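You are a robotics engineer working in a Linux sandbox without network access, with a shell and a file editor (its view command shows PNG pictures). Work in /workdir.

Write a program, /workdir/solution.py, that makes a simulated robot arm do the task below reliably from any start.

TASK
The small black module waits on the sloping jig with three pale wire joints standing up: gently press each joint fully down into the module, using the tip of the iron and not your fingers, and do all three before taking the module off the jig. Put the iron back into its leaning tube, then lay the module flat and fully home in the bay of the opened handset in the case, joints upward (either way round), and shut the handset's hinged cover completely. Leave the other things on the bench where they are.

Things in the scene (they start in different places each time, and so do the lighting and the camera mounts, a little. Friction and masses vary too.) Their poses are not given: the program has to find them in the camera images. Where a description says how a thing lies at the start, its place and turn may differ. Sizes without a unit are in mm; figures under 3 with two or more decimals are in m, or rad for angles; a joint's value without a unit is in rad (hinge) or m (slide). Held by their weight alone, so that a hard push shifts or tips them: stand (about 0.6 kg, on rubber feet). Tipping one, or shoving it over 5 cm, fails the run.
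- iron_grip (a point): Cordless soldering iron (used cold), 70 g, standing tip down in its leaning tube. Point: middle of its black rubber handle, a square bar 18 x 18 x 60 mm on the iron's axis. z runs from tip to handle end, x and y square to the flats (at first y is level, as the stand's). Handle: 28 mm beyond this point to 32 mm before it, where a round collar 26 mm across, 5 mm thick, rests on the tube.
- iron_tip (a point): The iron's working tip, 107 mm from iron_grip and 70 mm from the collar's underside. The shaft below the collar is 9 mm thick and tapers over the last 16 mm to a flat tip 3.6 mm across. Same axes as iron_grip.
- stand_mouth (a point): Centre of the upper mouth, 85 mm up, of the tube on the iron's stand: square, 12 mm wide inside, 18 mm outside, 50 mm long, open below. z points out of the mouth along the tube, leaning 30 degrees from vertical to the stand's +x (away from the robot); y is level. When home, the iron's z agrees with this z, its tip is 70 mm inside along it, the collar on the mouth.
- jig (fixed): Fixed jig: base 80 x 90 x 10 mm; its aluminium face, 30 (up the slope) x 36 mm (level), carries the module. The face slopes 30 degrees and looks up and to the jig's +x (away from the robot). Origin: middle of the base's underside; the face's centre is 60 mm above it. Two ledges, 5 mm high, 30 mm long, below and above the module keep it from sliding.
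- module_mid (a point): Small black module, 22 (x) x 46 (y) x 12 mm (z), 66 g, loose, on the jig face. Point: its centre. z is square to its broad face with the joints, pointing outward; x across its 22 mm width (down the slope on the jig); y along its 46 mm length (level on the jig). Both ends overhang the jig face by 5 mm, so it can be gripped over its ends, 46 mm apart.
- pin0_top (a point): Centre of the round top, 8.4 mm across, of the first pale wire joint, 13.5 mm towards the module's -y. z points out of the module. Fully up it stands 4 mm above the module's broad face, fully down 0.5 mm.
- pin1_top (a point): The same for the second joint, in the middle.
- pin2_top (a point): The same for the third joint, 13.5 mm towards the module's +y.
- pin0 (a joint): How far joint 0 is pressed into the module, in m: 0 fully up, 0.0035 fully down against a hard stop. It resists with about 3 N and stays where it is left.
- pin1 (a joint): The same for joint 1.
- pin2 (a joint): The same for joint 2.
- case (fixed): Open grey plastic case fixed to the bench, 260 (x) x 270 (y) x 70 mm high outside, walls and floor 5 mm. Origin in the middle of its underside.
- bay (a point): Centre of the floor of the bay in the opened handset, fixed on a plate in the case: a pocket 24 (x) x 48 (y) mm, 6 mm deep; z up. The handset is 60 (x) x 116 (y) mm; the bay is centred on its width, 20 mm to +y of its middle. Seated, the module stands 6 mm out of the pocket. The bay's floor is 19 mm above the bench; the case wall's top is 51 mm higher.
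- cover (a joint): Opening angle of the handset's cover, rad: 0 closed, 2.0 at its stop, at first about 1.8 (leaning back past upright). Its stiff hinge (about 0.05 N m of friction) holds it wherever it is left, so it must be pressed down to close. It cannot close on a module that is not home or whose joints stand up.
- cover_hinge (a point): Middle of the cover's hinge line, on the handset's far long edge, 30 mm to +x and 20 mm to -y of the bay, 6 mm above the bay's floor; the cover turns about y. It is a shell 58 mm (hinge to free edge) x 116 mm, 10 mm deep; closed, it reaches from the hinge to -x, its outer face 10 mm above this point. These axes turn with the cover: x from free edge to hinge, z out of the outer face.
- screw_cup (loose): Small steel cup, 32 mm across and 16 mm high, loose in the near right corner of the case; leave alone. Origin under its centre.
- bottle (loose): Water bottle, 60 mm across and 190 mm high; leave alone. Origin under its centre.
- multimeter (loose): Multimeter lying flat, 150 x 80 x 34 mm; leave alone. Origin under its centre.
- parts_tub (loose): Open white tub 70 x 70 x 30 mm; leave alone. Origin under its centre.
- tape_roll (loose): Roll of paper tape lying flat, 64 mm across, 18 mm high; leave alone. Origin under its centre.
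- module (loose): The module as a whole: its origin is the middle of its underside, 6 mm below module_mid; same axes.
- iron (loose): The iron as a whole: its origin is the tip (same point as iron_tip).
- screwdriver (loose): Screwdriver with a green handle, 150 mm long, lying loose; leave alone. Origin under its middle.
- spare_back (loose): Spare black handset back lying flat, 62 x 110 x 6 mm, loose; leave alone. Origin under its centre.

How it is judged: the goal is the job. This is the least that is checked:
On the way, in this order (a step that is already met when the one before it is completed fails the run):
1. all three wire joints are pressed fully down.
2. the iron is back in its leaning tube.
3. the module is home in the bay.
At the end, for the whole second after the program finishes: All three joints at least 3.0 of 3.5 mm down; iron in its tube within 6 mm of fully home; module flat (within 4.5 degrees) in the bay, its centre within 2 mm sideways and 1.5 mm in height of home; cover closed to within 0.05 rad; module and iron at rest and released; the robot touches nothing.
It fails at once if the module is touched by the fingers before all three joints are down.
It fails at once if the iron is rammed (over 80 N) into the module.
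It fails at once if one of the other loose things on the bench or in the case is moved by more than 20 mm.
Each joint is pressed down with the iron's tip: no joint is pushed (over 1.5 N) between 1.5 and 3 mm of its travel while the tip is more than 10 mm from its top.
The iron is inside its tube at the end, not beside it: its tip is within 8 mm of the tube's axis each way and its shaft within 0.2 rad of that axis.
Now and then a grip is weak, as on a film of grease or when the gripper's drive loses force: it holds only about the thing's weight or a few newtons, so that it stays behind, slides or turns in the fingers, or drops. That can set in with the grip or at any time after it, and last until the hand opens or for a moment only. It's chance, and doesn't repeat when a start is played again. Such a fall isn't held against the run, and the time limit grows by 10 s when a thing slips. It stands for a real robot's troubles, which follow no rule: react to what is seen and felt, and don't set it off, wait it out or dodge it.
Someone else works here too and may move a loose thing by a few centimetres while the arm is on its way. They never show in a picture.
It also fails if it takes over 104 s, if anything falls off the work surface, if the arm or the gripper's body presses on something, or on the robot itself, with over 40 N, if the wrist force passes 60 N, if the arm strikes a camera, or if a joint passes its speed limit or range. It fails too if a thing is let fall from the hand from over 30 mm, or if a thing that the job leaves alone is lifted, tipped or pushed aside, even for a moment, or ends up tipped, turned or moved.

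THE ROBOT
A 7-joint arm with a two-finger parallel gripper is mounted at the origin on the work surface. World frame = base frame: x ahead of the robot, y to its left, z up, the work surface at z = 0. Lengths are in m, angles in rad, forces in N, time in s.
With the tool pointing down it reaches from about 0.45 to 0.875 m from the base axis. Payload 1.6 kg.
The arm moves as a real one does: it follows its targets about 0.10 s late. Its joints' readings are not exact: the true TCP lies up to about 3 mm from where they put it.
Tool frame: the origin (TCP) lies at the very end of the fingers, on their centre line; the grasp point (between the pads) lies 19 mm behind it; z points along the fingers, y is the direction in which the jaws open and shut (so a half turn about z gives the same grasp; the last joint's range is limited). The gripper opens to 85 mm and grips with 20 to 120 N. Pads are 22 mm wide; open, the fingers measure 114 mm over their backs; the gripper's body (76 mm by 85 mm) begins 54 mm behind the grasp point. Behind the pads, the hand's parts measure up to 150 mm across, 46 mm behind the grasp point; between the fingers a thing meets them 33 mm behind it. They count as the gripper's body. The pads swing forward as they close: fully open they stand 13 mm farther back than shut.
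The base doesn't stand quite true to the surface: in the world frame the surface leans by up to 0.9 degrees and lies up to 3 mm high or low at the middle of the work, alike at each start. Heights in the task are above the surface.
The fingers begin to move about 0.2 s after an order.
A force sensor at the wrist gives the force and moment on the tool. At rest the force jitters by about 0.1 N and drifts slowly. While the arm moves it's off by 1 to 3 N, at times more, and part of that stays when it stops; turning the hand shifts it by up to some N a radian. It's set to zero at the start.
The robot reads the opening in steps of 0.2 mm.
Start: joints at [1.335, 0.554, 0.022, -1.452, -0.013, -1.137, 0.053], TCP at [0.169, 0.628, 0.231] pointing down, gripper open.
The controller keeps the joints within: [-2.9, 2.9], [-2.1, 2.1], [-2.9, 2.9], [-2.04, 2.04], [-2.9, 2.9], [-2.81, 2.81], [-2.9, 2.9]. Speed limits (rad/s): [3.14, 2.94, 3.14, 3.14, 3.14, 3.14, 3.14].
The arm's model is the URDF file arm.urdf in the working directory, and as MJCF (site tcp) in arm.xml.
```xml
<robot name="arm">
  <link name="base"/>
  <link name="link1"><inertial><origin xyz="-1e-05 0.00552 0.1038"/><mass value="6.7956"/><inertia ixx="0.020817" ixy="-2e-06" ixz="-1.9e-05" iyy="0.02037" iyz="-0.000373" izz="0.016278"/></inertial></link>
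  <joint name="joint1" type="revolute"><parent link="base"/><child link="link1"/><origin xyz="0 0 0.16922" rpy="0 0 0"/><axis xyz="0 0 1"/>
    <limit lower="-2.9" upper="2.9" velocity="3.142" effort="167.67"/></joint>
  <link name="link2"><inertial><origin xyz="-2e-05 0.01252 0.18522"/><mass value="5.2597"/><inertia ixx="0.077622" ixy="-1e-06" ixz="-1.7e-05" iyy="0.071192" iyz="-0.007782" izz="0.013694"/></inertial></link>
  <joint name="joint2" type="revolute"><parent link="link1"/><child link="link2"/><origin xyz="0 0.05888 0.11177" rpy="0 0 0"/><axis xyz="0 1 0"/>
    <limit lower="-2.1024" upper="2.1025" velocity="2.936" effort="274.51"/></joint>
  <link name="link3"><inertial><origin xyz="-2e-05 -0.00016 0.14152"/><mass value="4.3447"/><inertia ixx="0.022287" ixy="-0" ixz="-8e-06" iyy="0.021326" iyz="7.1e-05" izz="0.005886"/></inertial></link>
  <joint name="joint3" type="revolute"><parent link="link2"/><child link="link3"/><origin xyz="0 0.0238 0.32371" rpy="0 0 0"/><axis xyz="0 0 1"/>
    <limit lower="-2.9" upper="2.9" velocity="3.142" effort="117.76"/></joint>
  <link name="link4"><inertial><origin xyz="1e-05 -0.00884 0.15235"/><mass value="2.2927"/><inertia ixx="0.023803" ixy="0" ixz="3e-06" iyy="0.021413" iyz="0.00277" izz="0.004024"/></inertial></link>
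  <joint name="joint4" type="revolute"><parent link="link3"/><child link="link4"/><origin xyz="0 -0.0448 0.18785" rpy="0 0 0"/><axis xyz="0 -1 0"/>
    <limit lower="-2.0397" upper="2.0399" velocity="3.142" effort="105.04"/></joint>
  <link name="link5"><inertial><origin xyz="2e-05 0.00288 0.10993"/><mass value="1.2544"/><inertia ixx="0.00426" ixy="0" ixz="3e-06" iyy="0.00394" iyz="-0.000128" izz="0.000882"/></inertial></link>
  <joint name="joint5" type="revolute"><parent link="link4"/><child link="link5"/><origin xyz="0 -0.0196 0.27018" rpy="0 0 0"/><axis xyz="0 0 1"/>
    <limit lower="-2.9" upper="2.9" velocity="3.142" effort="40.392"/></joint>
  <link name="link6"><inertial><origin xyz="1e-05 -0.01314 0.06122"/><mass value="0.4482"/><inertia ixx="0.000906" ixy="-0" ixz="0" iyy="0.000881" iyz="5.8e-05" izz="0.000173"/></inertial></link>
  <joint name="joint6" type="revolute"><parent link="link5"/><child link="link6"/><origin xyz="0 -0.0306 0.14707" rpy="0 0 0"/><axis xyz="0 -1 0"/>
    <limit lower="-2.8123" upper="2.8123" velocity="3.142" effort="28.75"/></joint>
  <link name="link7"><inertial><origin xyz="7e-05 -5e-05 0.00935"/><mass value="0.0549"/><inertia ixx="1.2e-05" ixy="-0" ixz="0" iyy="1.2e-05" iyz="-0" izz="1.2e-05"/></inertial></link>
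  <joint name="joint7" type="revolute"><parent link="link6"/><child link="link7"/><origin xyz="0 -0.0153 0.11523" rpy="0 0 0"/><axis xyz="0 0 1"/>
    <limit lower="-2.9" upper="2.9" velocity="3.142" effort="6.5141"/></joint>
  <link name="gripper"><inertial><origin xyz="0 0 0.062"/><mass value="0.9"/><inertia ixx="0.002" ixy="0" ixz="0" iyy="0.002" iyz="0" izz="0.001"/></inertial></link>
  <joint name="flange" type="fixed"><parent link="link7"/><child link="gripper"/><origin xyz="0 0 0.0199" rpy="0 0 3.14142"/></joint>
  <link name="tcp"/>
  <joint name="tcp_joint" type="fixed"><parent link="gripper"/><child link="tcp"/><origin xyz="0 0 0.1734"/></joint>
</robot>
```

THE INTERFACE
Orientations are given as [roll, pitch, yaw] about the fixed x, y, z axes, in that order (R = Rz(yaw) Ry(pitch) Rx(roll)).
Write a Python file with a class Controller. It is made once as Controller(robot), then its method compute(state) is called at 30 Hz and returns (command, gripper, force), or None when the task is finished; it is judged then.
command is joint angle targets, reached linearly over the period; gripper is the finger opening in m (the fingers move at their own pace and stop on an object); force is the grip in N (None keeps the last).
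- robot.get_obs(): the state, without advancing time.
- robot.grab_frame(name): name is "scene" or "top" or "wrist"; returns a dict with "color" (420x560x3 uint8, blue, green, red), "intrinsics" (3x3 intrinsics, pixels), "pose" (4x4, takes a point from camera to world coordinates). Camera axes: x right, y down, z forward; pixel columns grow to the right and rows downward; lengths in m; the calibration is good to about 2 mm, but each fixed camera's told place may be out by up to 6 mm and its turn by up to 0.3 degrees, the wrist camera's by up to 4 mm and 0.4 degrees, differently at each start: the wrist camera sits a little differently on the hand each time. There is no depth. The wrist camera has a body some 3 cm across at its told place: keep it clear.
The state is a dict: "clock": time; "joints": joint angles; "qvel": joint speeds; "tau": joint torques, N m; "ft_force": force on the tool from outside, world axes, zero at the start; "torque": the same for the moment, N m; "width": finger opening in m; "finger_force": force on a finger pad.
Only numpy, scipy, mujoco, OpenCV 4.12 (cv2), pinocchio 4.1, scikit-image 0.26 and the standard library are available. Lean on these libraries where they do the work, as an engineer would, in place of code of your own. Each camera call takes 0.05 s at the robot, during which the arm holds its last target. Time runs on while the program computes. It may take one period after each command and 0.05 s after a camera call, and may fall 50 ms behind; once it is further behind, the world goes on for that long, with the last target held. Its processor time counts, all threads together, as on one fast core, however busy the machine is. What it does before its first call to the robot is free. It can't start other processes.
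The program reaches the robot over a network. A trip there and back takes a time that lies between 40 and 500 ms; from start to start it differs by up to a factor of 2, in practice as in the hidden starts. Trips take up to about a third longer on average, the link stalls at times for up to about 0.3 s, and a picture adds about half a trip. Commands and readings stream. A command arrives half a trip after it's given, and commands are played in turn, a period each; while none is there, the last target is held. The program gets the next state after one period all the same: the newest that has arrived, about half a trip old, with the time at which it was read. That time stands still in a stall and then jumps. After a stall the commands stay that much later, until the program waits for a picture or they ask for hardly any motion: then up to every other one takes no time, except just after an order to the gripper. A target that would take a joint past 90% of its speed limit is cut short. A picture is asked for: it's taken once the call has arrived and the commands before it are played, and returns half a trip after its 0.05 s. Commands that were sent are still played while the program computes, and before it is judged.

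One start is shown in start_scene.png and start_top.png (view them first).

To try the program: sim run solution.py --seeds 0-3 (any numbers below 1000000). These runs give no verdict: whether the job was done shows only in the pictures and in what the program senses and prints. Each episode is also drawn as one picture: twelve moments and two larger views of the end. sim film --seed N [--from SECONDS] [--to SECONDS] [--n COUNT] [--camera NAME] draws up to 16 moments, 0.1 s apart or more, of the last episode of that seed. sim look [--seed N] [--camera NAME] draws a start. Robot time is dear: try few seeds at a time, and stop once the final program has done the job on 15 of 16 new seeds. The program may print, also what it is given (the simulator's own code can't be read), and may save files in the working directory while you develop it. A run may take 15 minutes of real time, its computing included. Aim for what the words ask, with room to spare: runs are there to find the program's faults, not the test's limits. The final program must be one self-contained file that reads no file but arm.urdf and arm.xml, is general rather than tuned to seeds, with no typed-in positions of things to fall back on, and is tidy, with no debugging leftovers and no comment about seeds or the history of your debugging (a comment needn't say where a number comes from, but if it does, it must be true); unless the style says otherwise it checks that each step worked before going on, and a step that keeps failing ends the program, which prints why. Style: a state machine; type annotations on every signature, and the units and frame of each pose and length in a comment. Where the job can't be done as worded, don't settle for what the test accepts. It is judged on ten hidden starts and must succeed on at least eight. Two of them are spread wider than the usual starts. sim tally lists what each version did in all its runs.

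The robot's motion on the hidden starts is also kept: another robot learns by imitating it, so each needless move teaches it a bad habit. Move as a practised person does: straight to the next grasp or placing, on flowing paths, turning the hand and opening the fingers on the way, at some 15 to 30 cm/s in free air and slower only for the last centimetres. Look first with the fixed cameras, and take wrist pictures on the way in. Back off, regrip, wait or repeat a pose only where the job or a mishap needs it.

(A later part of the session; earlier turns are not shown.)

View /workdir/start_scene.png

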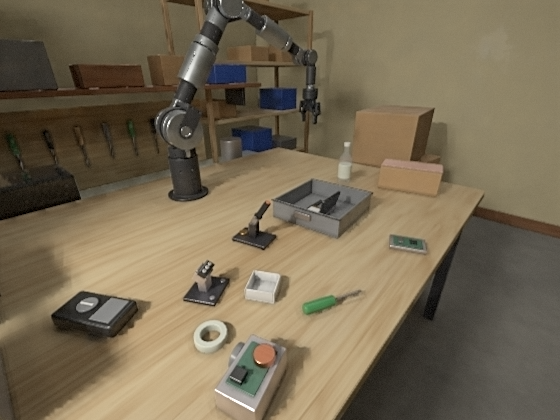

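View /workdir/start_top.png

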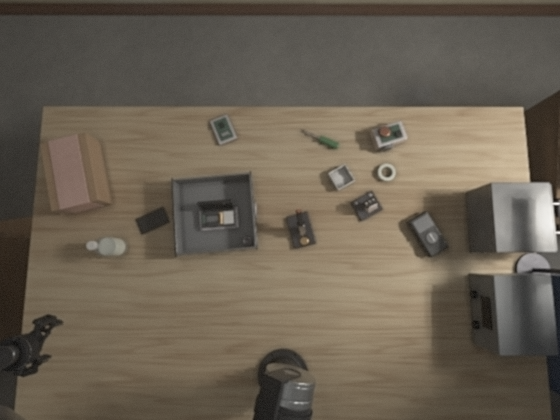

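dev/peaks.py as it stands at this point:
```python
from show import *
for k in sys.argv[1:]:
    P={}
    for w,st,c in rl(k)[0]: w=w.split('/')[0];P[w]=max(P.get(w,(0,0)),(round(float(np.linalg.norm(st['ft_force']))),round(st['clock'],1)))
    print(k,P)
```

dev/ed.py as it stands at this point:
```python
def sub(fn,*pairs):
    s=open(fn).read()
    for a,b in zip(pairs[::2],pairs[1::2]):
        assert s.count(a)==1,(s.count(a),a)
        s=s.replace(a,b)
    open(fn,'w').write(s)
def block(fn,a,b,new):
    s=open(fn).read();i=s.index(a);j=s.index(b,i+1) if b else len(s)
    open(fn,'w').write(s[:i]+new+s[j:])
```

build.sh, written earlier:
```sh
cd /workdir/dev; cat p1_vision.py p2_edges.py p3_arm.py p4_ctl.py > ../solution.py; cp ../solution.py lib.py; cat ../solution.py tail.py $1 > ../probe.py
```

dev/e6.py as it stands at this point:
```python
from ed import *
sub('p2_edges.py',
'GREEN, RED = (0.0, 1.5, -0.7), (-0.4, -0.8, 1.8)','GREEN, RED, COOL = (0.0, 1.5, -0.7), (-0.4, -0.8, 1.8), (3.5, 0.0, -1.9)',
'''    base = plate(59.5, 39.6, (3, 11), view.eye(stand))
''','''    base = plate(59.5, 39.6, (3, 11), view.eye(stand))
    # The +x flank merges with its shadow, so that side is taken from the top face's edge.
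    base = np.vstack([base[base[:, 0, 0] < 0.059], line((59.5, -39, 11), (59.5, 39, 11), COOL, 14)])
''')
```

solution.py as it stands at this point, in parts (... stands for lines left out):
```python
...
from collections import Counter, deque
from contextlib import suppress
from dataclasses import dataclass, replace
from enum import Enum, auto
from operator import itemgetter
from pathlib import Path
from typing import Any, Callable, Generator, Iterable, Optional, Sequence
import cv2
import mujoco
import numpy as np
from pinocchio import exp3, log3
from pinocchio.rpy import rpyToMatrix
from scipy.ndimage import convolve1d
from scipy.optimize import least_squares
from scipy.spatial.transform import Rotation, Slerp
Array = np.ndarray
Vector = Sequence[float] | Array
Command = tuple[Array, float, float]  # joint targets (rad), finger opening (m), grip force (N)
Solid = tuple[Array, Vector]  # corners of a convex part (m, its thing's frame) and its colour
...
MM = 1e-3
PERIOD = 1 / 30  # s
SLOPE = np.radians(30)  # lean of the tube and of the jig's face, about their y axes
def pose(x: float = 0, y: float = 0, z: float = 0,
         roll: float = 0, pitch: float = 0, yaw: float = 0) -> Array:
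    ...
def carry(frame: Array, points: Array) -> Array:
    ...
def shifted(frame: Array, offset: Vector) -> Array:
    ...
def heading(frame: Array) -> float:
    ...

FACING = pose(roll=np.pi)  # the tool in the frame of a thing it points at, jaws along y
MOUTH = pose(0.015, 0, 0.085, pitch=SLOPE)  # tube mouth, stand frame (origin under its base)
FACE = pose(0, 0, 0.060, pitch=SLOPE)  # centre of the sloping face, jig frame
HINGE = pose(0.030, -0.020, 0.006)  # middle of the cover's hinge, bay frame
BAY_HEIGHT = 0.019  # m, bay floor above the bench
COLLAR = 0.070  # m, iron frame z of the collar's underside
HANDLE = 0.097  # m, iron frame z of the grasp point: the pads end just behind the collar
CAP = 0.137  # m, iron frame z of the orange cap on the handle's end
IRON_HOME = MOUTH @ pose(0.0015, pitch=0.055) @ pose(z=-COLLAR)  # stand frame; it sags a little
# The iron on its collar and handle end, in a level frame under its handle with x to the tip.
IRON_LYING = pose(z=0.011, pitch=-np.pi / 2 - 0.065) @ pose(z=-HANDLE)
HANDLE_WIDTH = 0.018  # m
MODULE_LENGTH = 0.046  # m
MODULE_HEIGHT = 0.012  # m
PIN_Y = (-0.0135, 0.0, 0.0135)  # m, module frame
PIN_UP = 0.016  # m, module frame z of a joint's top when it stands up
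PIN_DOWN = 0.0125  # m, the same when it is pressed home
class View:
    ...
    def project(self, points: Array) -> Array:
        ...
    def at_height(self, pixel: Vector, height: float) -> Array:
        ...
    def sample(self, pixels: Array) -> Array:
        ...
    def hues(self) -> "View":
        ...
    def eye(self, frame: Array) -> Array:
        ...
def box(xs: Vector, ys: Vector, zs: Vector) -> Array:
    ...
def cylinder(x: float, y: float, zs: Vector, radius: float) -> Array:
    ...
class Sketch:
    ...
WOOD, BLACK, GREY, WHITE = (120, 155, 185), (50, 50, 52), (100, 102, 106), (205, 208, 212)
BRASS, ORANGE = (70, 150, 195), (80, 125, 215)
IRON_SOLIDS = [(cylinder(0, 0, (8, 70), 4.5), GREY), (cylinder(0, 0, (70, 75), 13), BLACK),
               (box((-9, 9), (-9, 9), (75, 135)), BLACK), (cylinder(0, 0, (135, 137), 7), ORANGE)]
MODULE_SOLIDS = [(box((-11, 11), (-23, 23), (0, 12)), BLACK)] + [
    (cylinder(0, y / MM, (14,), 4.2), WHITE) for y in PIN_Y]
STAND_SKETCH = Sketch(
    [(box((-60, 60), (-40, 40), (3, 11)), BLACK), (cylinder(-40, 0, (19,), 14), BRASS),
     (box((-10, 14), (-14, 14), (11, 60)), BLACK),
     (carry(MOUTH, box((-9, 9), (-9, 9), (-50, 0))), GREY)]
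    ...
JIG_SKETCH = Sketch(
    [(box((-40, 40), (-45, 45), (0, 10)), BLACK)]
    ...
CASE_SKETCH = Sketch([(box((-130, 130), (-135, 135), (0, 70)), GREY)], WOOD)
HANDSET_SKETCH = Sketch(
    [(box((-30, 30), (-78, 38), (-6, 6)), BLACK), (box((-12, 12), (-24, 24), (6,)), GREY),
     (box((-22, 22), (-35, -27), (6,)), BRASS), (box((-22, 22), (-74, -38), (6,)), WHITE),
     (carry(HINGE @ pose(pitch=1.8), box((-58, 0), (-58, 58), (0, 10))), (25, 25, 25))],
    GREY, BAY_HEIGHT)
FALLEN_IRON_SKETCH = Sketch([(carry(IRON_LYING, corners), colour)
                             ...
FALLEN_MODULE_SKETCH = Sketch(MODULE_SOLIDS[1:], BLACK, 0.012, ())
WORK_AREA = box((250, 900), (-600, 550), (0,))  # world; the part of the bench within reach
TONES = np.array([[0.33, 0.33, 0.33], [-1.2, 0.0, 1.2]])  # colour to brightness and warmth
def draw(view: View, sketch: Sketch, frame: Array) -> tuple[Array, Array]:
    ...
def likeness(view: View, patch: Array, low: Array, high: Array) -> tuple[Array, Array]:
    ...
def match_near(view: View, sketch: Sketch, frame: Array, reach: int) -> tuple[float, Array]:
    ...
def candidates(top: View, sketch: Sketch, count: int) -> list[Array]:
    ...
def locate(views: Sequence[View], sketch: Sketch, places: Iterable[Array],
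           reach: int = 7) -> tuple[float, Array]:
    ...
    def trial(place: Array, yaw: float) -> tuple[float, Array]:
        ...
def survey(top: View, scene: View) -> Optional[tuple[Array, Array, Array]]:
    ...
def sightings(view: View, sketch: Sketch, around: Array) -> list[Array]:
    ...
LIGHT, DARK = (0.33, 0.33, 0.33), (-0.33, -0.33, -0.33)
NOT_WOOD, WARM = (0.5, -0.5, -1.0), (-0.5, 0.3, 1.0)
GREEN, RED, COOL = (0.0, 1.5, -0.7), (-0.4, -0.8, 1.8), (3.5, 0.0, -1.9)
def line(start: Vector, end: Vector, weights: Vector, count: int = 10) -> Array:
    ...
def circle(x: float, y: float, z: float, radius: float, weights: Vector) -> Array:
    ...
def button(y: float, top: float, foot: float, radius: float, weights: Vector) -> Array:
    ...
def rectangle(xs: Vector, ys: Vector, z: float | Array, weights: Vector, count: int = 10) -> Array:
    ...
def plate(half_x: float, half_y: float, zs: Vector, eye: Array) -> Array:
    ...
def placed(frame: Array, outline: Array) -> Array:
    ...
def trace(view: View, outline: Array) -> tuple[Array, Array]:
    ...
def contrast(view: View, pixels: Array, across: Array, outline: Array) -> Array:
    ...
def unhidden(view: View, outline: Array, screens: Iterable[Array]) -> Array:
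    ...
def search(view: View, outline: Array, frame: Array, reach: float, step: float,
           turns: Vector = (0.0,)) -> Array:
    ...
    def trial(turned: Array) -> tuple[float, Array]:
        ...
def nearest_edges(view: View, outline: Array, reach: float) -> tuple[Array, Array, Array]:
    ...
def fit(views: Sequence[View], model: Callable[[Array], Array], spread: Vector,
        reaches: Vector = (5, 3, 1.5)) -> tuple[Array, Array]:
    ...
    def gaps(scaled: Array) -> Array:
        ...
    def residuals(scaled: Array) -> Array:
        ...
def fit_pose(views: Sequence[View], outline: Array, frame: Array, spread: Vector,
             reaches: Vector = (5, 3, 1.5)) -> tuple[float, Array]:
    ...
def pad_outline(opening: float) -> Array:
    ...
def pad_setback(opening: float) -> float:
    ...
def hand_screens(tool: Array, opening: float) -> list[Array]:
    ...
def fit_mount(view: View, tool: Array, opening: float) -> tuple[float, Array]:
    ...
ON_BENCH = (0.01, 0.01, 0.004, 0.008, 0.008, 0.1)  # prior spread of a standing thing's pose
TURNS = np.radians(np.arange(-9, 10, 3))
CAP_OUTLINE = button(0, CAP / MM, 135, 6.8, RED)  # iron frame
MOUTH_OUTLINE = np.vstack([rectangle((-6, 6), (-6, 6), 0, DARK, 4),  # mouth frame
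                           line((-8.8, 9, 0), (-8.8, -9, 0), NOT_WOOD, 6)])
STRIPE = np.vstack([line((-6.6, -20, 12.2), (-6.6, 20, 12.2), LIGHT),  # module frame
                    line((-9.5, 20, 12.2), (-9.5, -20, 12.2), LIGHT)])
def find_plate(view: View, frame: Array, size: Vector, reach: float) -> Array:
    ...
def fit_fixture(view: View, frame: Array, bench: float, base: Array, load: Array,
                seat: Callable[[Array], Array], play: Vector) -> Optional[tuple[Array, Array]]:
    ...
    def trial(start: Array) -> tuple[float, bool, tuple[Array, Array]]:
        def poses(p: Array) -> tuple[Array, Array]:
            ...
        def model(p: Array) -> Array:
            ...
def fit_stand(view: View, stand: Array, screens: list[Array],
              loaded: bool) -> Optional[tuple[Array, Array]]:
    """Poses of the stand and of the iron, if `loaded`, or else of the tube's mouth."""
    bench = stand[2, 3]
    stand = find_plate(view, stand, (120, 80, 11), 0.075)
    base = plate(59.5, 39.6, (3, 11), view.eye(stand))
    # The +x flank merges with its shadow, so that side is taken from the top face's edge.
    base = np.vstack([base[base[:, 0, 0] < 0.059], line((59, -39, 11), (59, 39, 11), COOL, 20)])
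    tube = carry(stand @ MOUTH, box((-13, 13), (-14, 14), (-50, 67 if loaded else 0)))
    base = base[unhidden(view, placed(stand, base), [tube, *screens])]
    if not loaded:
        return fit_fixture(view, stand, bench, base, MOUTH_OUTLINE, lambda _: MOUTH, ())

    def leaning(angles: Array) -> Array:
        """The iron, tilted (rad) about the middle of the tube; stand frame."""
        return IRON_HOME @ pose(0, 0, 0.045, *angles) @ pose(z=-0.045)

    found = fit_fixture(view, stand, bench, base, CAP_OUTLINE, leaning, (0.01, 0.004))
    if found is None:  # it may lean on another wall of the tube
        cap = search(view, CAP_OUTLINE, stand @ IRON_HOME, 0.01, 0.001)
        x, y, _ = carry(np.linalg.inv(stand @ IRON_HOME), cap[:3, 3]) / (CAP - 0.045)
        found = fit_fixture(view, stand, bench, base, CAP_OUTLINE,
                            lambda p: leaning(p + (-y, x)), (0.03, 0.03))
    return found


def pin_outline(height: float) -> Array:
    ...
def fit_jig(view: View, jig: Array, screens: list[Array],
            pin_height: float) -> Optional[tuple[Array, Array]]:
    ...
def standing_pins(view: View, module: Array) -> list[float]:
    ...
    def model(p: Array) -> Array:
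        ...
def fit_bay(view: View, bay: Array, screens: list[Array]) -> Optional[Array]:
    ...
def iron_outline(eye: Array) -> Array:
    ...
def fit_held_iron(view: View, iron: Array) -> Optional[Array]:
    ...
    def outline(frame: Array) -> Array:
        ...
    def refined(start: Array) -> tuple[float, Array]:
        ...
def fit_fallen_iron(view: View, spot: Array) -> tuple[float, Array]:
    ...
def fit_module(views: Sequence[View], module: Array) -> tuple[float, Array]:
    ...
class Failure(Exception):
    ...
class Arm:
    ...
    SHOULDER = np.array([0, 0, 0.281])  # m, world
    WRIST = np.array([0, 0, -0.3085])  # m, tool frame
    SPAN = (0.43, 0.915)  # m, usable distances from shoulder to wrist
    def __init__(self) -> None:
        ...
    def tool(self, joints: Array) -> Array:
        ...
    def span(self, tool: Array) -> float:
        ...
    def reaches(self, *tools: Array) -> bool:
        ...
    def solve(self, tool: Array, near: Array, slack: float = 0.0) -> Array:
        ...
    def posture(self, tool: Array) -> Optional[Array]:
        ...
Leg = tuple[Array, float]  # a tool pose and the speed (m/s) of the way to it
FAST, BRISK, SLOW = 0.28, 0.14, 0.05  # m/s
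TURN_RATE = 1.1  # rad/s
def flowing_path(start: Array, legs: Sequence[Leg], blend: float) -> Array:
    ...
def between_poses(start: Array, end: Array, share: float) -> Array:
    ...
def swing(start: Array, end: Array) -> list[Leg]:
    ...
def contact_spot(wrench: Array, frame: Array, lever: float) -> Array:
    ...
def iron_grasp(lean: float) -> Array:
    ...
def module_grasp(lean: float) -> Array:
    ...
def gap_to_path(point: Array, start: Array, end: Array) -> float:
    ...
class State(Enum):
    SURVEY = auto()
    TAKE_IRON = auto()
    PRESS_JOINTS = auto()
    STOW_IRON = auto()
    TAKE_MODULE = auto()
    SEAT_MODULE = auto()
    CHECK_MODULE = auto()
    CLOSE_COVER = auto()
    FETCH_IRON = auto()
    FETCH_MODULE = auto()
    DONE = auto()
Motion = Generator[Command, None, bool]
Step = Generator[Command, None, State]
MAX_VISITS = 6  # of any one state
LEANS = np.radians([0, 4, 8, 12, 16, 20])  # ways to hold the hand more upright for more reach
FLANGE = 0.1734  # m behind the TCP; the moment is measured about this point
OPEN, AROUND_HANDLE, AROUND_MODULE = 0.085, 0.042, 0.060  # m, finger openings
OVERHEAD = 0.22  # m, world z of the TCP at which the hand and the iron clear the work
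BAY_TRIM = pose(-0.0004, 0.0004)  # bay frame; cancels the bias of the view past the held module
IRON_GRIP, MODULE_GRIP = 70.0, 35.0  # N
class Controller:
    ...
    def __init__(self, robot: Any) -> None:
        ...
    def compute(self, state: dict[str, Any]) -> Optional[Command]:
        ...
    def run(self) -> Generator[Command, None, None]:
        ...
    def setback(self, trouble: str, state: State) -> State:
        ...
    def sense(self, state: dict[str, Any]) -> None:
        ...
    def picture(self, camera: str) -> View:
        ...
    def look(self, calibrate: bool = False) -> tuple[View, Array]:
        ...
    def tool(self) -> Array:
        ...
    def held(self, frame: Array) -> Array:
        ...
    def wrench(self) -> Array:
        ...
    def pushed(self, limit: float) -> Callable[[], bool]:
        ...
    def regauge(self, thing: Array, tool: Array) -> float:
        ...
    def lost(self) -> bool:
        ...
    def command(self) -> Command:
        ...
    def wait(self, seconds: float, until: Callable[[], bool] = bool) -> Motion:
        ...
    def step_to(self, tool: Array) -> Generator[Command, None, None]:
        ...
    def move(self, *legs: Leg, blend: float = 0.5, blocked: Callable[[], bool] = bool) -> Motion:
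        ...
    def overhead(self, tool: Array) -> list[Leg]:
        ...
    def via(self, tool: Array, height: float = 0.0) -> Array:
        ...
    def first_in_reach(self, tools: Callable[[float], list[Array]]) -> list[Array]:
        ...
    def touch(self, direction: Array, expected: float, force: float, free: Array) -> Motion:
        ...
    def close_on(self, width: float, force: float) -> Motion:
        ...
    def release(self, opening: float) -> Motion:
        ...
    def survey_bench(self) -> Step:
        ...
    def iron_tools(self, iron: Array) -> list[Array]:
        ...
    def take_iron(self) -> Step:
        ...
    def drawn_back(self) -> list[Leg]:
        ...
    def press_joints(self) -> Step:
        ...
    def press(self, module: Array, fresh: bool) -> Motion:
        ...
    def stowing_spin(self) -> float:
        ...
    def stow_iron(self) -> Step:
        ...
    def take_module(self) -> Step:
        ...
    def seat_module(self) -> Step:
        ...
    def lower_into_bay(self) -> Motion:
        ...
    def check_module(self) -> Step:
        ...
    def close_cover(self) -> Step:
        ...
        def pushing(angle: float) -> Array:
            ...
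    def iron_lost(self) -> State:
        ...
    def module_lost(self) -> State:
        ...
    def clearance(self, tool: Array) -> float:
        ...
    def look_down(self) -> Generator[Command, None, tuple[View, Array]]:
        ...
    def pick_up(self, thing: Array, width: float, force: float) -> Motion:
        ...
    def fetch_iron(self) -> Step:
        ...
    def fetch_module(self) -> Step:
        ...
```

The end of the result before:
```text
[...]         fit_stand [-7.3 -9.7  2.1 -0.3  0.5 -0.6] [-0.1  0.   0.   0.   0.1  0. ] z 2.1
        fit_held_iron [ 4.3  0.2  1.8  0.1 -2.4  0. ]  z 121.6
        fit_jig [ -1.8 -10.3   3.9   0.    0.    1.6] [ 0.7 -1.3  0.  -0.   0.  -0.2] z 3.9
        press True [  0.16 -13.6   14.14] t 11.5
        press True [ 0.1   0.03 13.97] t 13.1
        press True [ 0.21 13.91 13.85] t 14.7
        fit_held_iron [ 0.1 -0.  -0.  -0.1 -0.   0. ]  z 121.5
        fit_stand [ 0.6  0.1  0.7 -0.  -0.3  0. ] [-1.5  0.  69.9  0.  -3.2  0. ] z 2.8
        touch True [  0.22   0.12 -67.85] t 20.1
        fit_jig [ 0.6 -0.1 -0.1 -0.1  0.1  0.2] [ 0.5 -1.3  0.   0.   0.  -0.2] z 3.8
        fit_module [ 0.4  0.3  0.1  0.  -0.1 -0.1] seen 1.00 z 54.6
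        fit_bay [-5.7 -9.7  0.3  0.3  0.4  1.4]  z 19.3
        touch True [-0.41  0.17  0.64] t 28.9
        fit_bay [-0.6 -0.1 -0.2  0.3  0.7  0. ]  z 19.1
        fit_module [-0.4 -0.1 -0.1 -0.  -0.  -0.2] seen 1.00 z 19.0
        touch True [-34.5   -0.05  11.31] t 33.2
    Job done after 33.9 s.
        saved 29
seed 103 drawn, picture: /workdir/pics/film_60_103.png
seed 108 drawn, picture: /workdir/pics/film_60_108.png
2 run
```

```bash
cd /workdir/dev; export OMP_NUM_THREADS=1 OPENBLAS_NUM_THREADS=1; python peaks.py 26 28 29; python - <<'E'
from ed import *
sub('p2_edges.py','''    base = np.vstack([base[base[:, 0, 0] < 0.059], line((59, -39, 11), (59, 39, 11), COOL, 20)])
''','''    brink = line((58.4, -39, 11), (58.4, 39, 11), COOL, 20)
    base = np.vstack([base[base[:, 0, 0] < 0.059], brink])
''')
sub('p1_vision.py','HANDLE = 0.097 ','HANDLE = 0.098 ')
E
sh build.sh; python reg.py fit_stand; python reg.py fit_held_iron 16; cd ..; sim run solution.py --seeds 112-115
```

```text
26 {'take_iron': (3, 4.9), 'press_joints': (8, 13.4), 'stow_iron': (8, 15.1), 'take_module': (3, 22.4), 'seat_module': (19, 32.3), 'check_module': (2, 38.4), 'close_cover': (14, 41.6)}
28 {'take_iron': (3, 5.0), 'press_joints': (8, 13.3), 'stow_iron': (11, 20.1), 'take_module': (3, 21.6), 'seat_module': (12, 23.9), 'check_module': (2, 30.9), 'close_cover': (15, 34.3)}
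29 {'take_iron': (22, 7.1), 'press_joints': (9, 7.1), 'stow_iron': (9, 15.0), 'take_module': (3, 22.4), 'seat_module': (14, 28.9), 'check_module': (2, 30.1), 'close_cover': (14, 33.2)}
fit_stand 82 median spread 0.12 time 0.11 [('6.6', 0, 2.6), ('11.17', 1, 0.1), ('12.32', 8, 0.0), ('12.34', 8, 0.0), ('15.16', 8, 0.0), ('15.18', 8, 0.0), ('20.2', 1, 1.5), ('20.8', 0, 2.9), ('25.6', 0, 5.1)]
fit_held_iron 32 median spread 0.46 time 0.23 [('19.3', 0, 2.7), ('20.3', 0, 4.9), ('21.3', 1, 16.6)]
seed 112: ran (37.11 s, 0.97 s of it while the program computed)
  peaks (forces smoothed over 0.04 s; joint_speed as a share of its limit): {'wrist_N': 11.6, 'joint_speed': 0.22}
  printed:
    Job done after 35.7 s.
seed 113: ran (36.09 s, 1.23 s of it while the program computed)
  peaks (forces smoothed over 0.04 s; joint_speed as a share of its limit): {'wrist_N': 12.33, 'joint_speed': 0.25}
  printed:
    Job done after 34.6 s.
seed 114: ran (37.0 s, 1.05 s of it while the program computed)
  peaks (forces smoothed over 0.04 s; joint_speed as a share of its limit): {'wrist_N': 16.37, 'joint_speed': 0.34}
  printed:
    Job done after 35.5 s.
seed 115: ran (42.26 s, 1.25 s of it while the program computed)
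  peaks (forces smoothed over 0.04 s; joint_speed as a share of its limit): {'wrist_N': 11.99, 'joint_speed': 0.2}
  printed:
    7.6 s: the iron has left the fingers; next TAKE_IRON
    Job done after 40.8 s.
seed 112 drawn, picture: /workdir/pics/film_64_112.png
seed 113 drawn, picture: /workdir/pics/film_64_113.png
seed 114 drawn, picture: /workdir/pics/film_64_114.png
seed 115 drawn, picture: /workdir/pics/film_64_115.png
4 run
```

```bash
cd /workdir; md5sum solution.py dev/lib.py; sim run solution.py --seeds 116-119
```

```text
5428cb26b873b18ebbd82badbdb8081d  solution.py
5428cb26b873b18ebbd82badbdb8081d  dev/lib.py
seed 116: ran (38.09 s, 1.01 s of it while the program computed)
  peaks (forces smoothed over 0.04 s; joint_speed as a share of its limit): {'wrist_N': 14.52, 'joint_speed': 0.31}
  printed:
    Job done after 36.4 s.
seed 117: ran (48.15 s, 1.41 s of it while the program computed)
  peaks (forces smoothed over 0.04 s; joint_speed as a share of its limit): {'wrist_N': 18.73, 'joint_speed': 0.27}
  printed:
    37.0 s: the module catches on the bay's rim; next SEAT_MODULE
    Job done after 46.7 s.
seed 118: ran (37.73 s, 1.18 s of it while the program computed)
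  peaks (forces smoothed over 0.04 s; joint_speed as a share of its limit): {'wrist_N': 12.3, 'joint_speed': 0.2}
  printed:
    Job done after 36.3 s.
seed 119: ran (35.98 s, 1.07 s of it while the program computed)
  peaks (forces smoothed over 0.04 s; joint_speed as a share of its limit): {'wrist_N': 10.97, 'joint_speed': 0.26}
  printed:
    Job done after 34.5 s.
seed 116 drawn, picture: /workdir/pics/film_68_116.png
seed 117 drawn, picture: /workdir/pics/film_68_117.png
seed 118 drawn, picture: /workdir/pics/film_68_118.png
seed 119 drawn, picture: /workdir/pics/film_68_119.png
4 run
```

```bash
cd /workdir; sim film --seed 117 --from 24 --to 43 --n 16 --camera wrist; cp $(ls -t pics/part_*_117.png | head -1) pics/b.png; sim run probe.py --seeds 117
```

View /workdir/pics/b.png

```text
picture: /workdir/pics/part_2_117.png
seed 117: ran (36.53 s, 1.5 s of it while the program computed)
  peaks (forces smoothed over 0.04 s; joint_speed as a share of its limit): {'wrist_N': 13.83, 'joint_speed': 0.27}
  printed:
        mount 1.00 [ 0.5  2.6 -2.3 -0.  -0.  -0.1]
        fit_stand [-0.4 -7.8  4.5 -0.3  0.4 -0.8] [-0.  -0.1  0.  -0.1  0.   0. ] z 4.5
        fit_held_iron [ 2.4  0.   2.8 -0.1 -1.5 -0. ]  z 122.2
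        fit_jig [-0.6 -6.7  3.   0.1  0.   1.9] [ 0.8 -1.1  0.  -0.   0.   0.4] z 3.0
        press True [ 0.3  13.95 13.95] t 11.9
        press True [ 0.14 -0.04 13.96] t 13.4
        press True [  0.08 -13.63  14.17] t 14.9
        fit_held_iron [ 0.  -0.1  0.2 -0.1  0.   0. ]  z 125.8
        fit_stand [ 1.2  0.1  1.6  0.1 -0.4 -0. ] [-1.5 -0.  69.9  0.  -3.2  0. ] z 6.1
        touch True [  0.04  -0.15 -69.02] t 20.1
        fit_jig [ 1.4 -0.2  0.5 -0.5 -0.4  0.1] [ 0.7 -1.5 -0.   0.   0.   0.2] z 3.6
        fit_module [ 0.1  0.2 -0.4  0.  -0.1 -0.1] seen 1.00 z 53.5
        fit_bay [-1.2 -7.8 -0.5 -0.2  0.3  1.4]  z 18.5
        touch True [-0.29  0.02  0.37] t 29.4
        fit_bay [-0.5 -0.4 -0.3  0.1  0.1  0. ]  z 18.2
        fit_module [-0.1 -0.1  0.3  0.   0.  -0.4] seen 1.00 z 18.5
        touch True [-34.5   -0.12  11.44] t 33.8
    Job done after 34.5 s.
        saved 30
seed 117 drawn, picture: /workdir/pics/film_69_117.png
1 run
```

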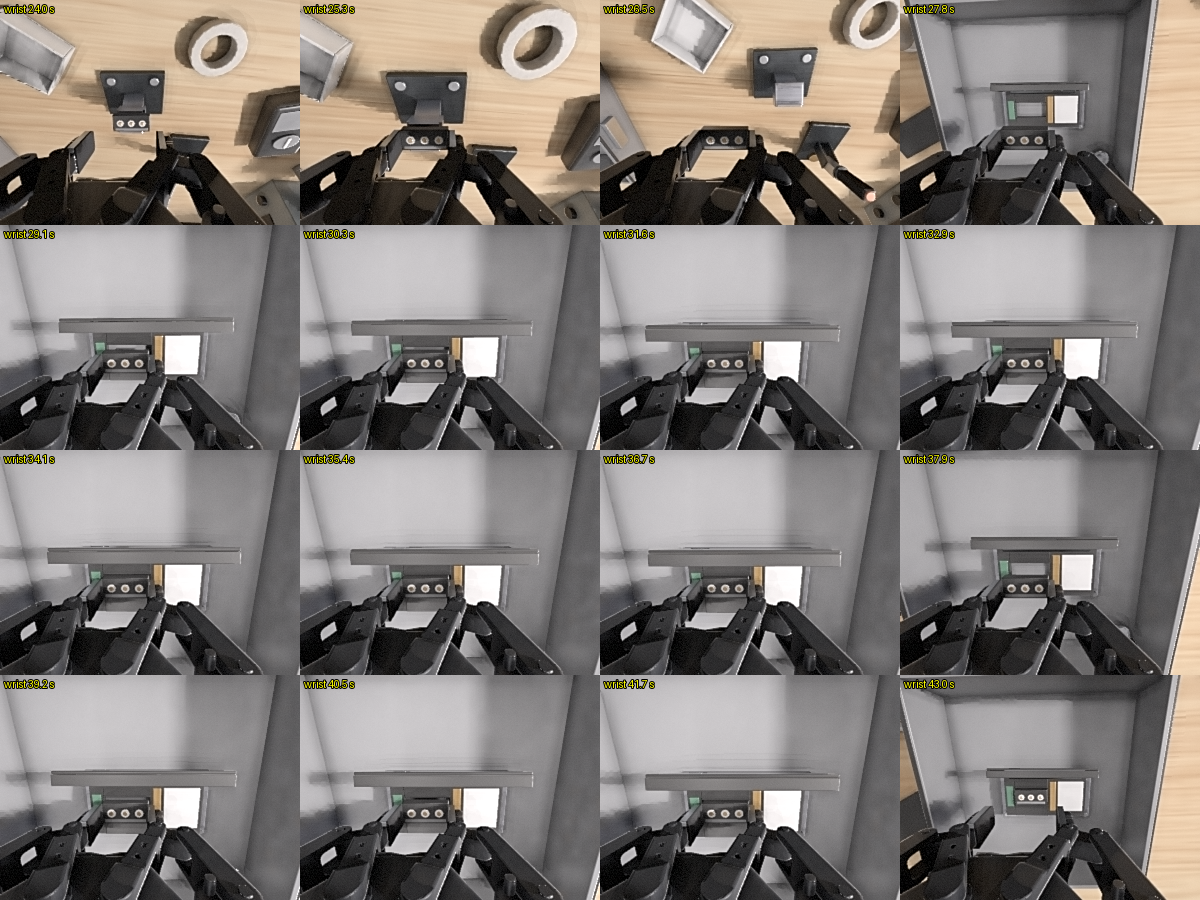

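```bash
cd /workdir; (cd dev; python peaks.py 30); sim run solution.py --seeds 120-123
```

```text
30 {'take_iron': (4, 5.5), 'press_joints': (7, 13.7), 'stow_iron': (8, 15.2), 'take_module': (4, 21.7), 'seat_module': (12, 29.8), 'check_module': (4, 30.6), 'close_cover': (15, 34.0)}
seed 120: ran (36.19 s, 1.02 s of it while the program computed)
  peaks (forces smoothed over 0.04 s; joint_speed as a share of its limit): {'wrist_N': 17.7, 'joint_speed': 0.27}
  printed:
    Job done after 34.8 s.
seed 121: ran (38.09 s, 1.04 s of it while the program computed)
  peaks (forces smoothed over 0.04 s; joint_speed as a share of its limit): {'wrist_N': 12.78, 'joint_speed': 0.17}
  printed:
    Job done after 36.6 s.
seed 122: ran (78.72 s, 3.82 s of it while the program computed)
  peaks (forces smoothed over 0.04 s; joint_speed as a share of its limit): {'wrist_N': 27.89, 'joint_speed': 0.35}
  printed:
    32.0 s: the module is not home in the bay; next FETCH_MODULE
    39.3 s: the fallen module was not picked up; next FETCH_MODULE
    53.0 s: the module is not home in the bay; next FETCH_MODULE
    60.3 s: the fallen module was not picked up; next FETCH_MODULE
    Job done after 77.2 s.
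seed 123: ran (42.75 s, 1.15 s of it while the program computed)
  peaks (forces smoothed over 0.04 s; joint_speed as a share of its limit): {'wrist_N': 11.45, 'joint_speed': 0.27}
  printed:
    25.6 s: the module has left the fingers; next TAKE_MODULE
    28.9 s: the module has left the fingers; next TAKE_MODULE
    Job done after 41.3 s.
seed 120 drawn, picture: /workdir/pics/film_73_120.png
seed 121 drawn, picture: /workdir/pics/film_73_121.png
seed 122 drawn, picture: /workdir/pics/film_73_122.png
seed 123 drawn, picture: /workdir/pics/film_73_123.png
4 run
```

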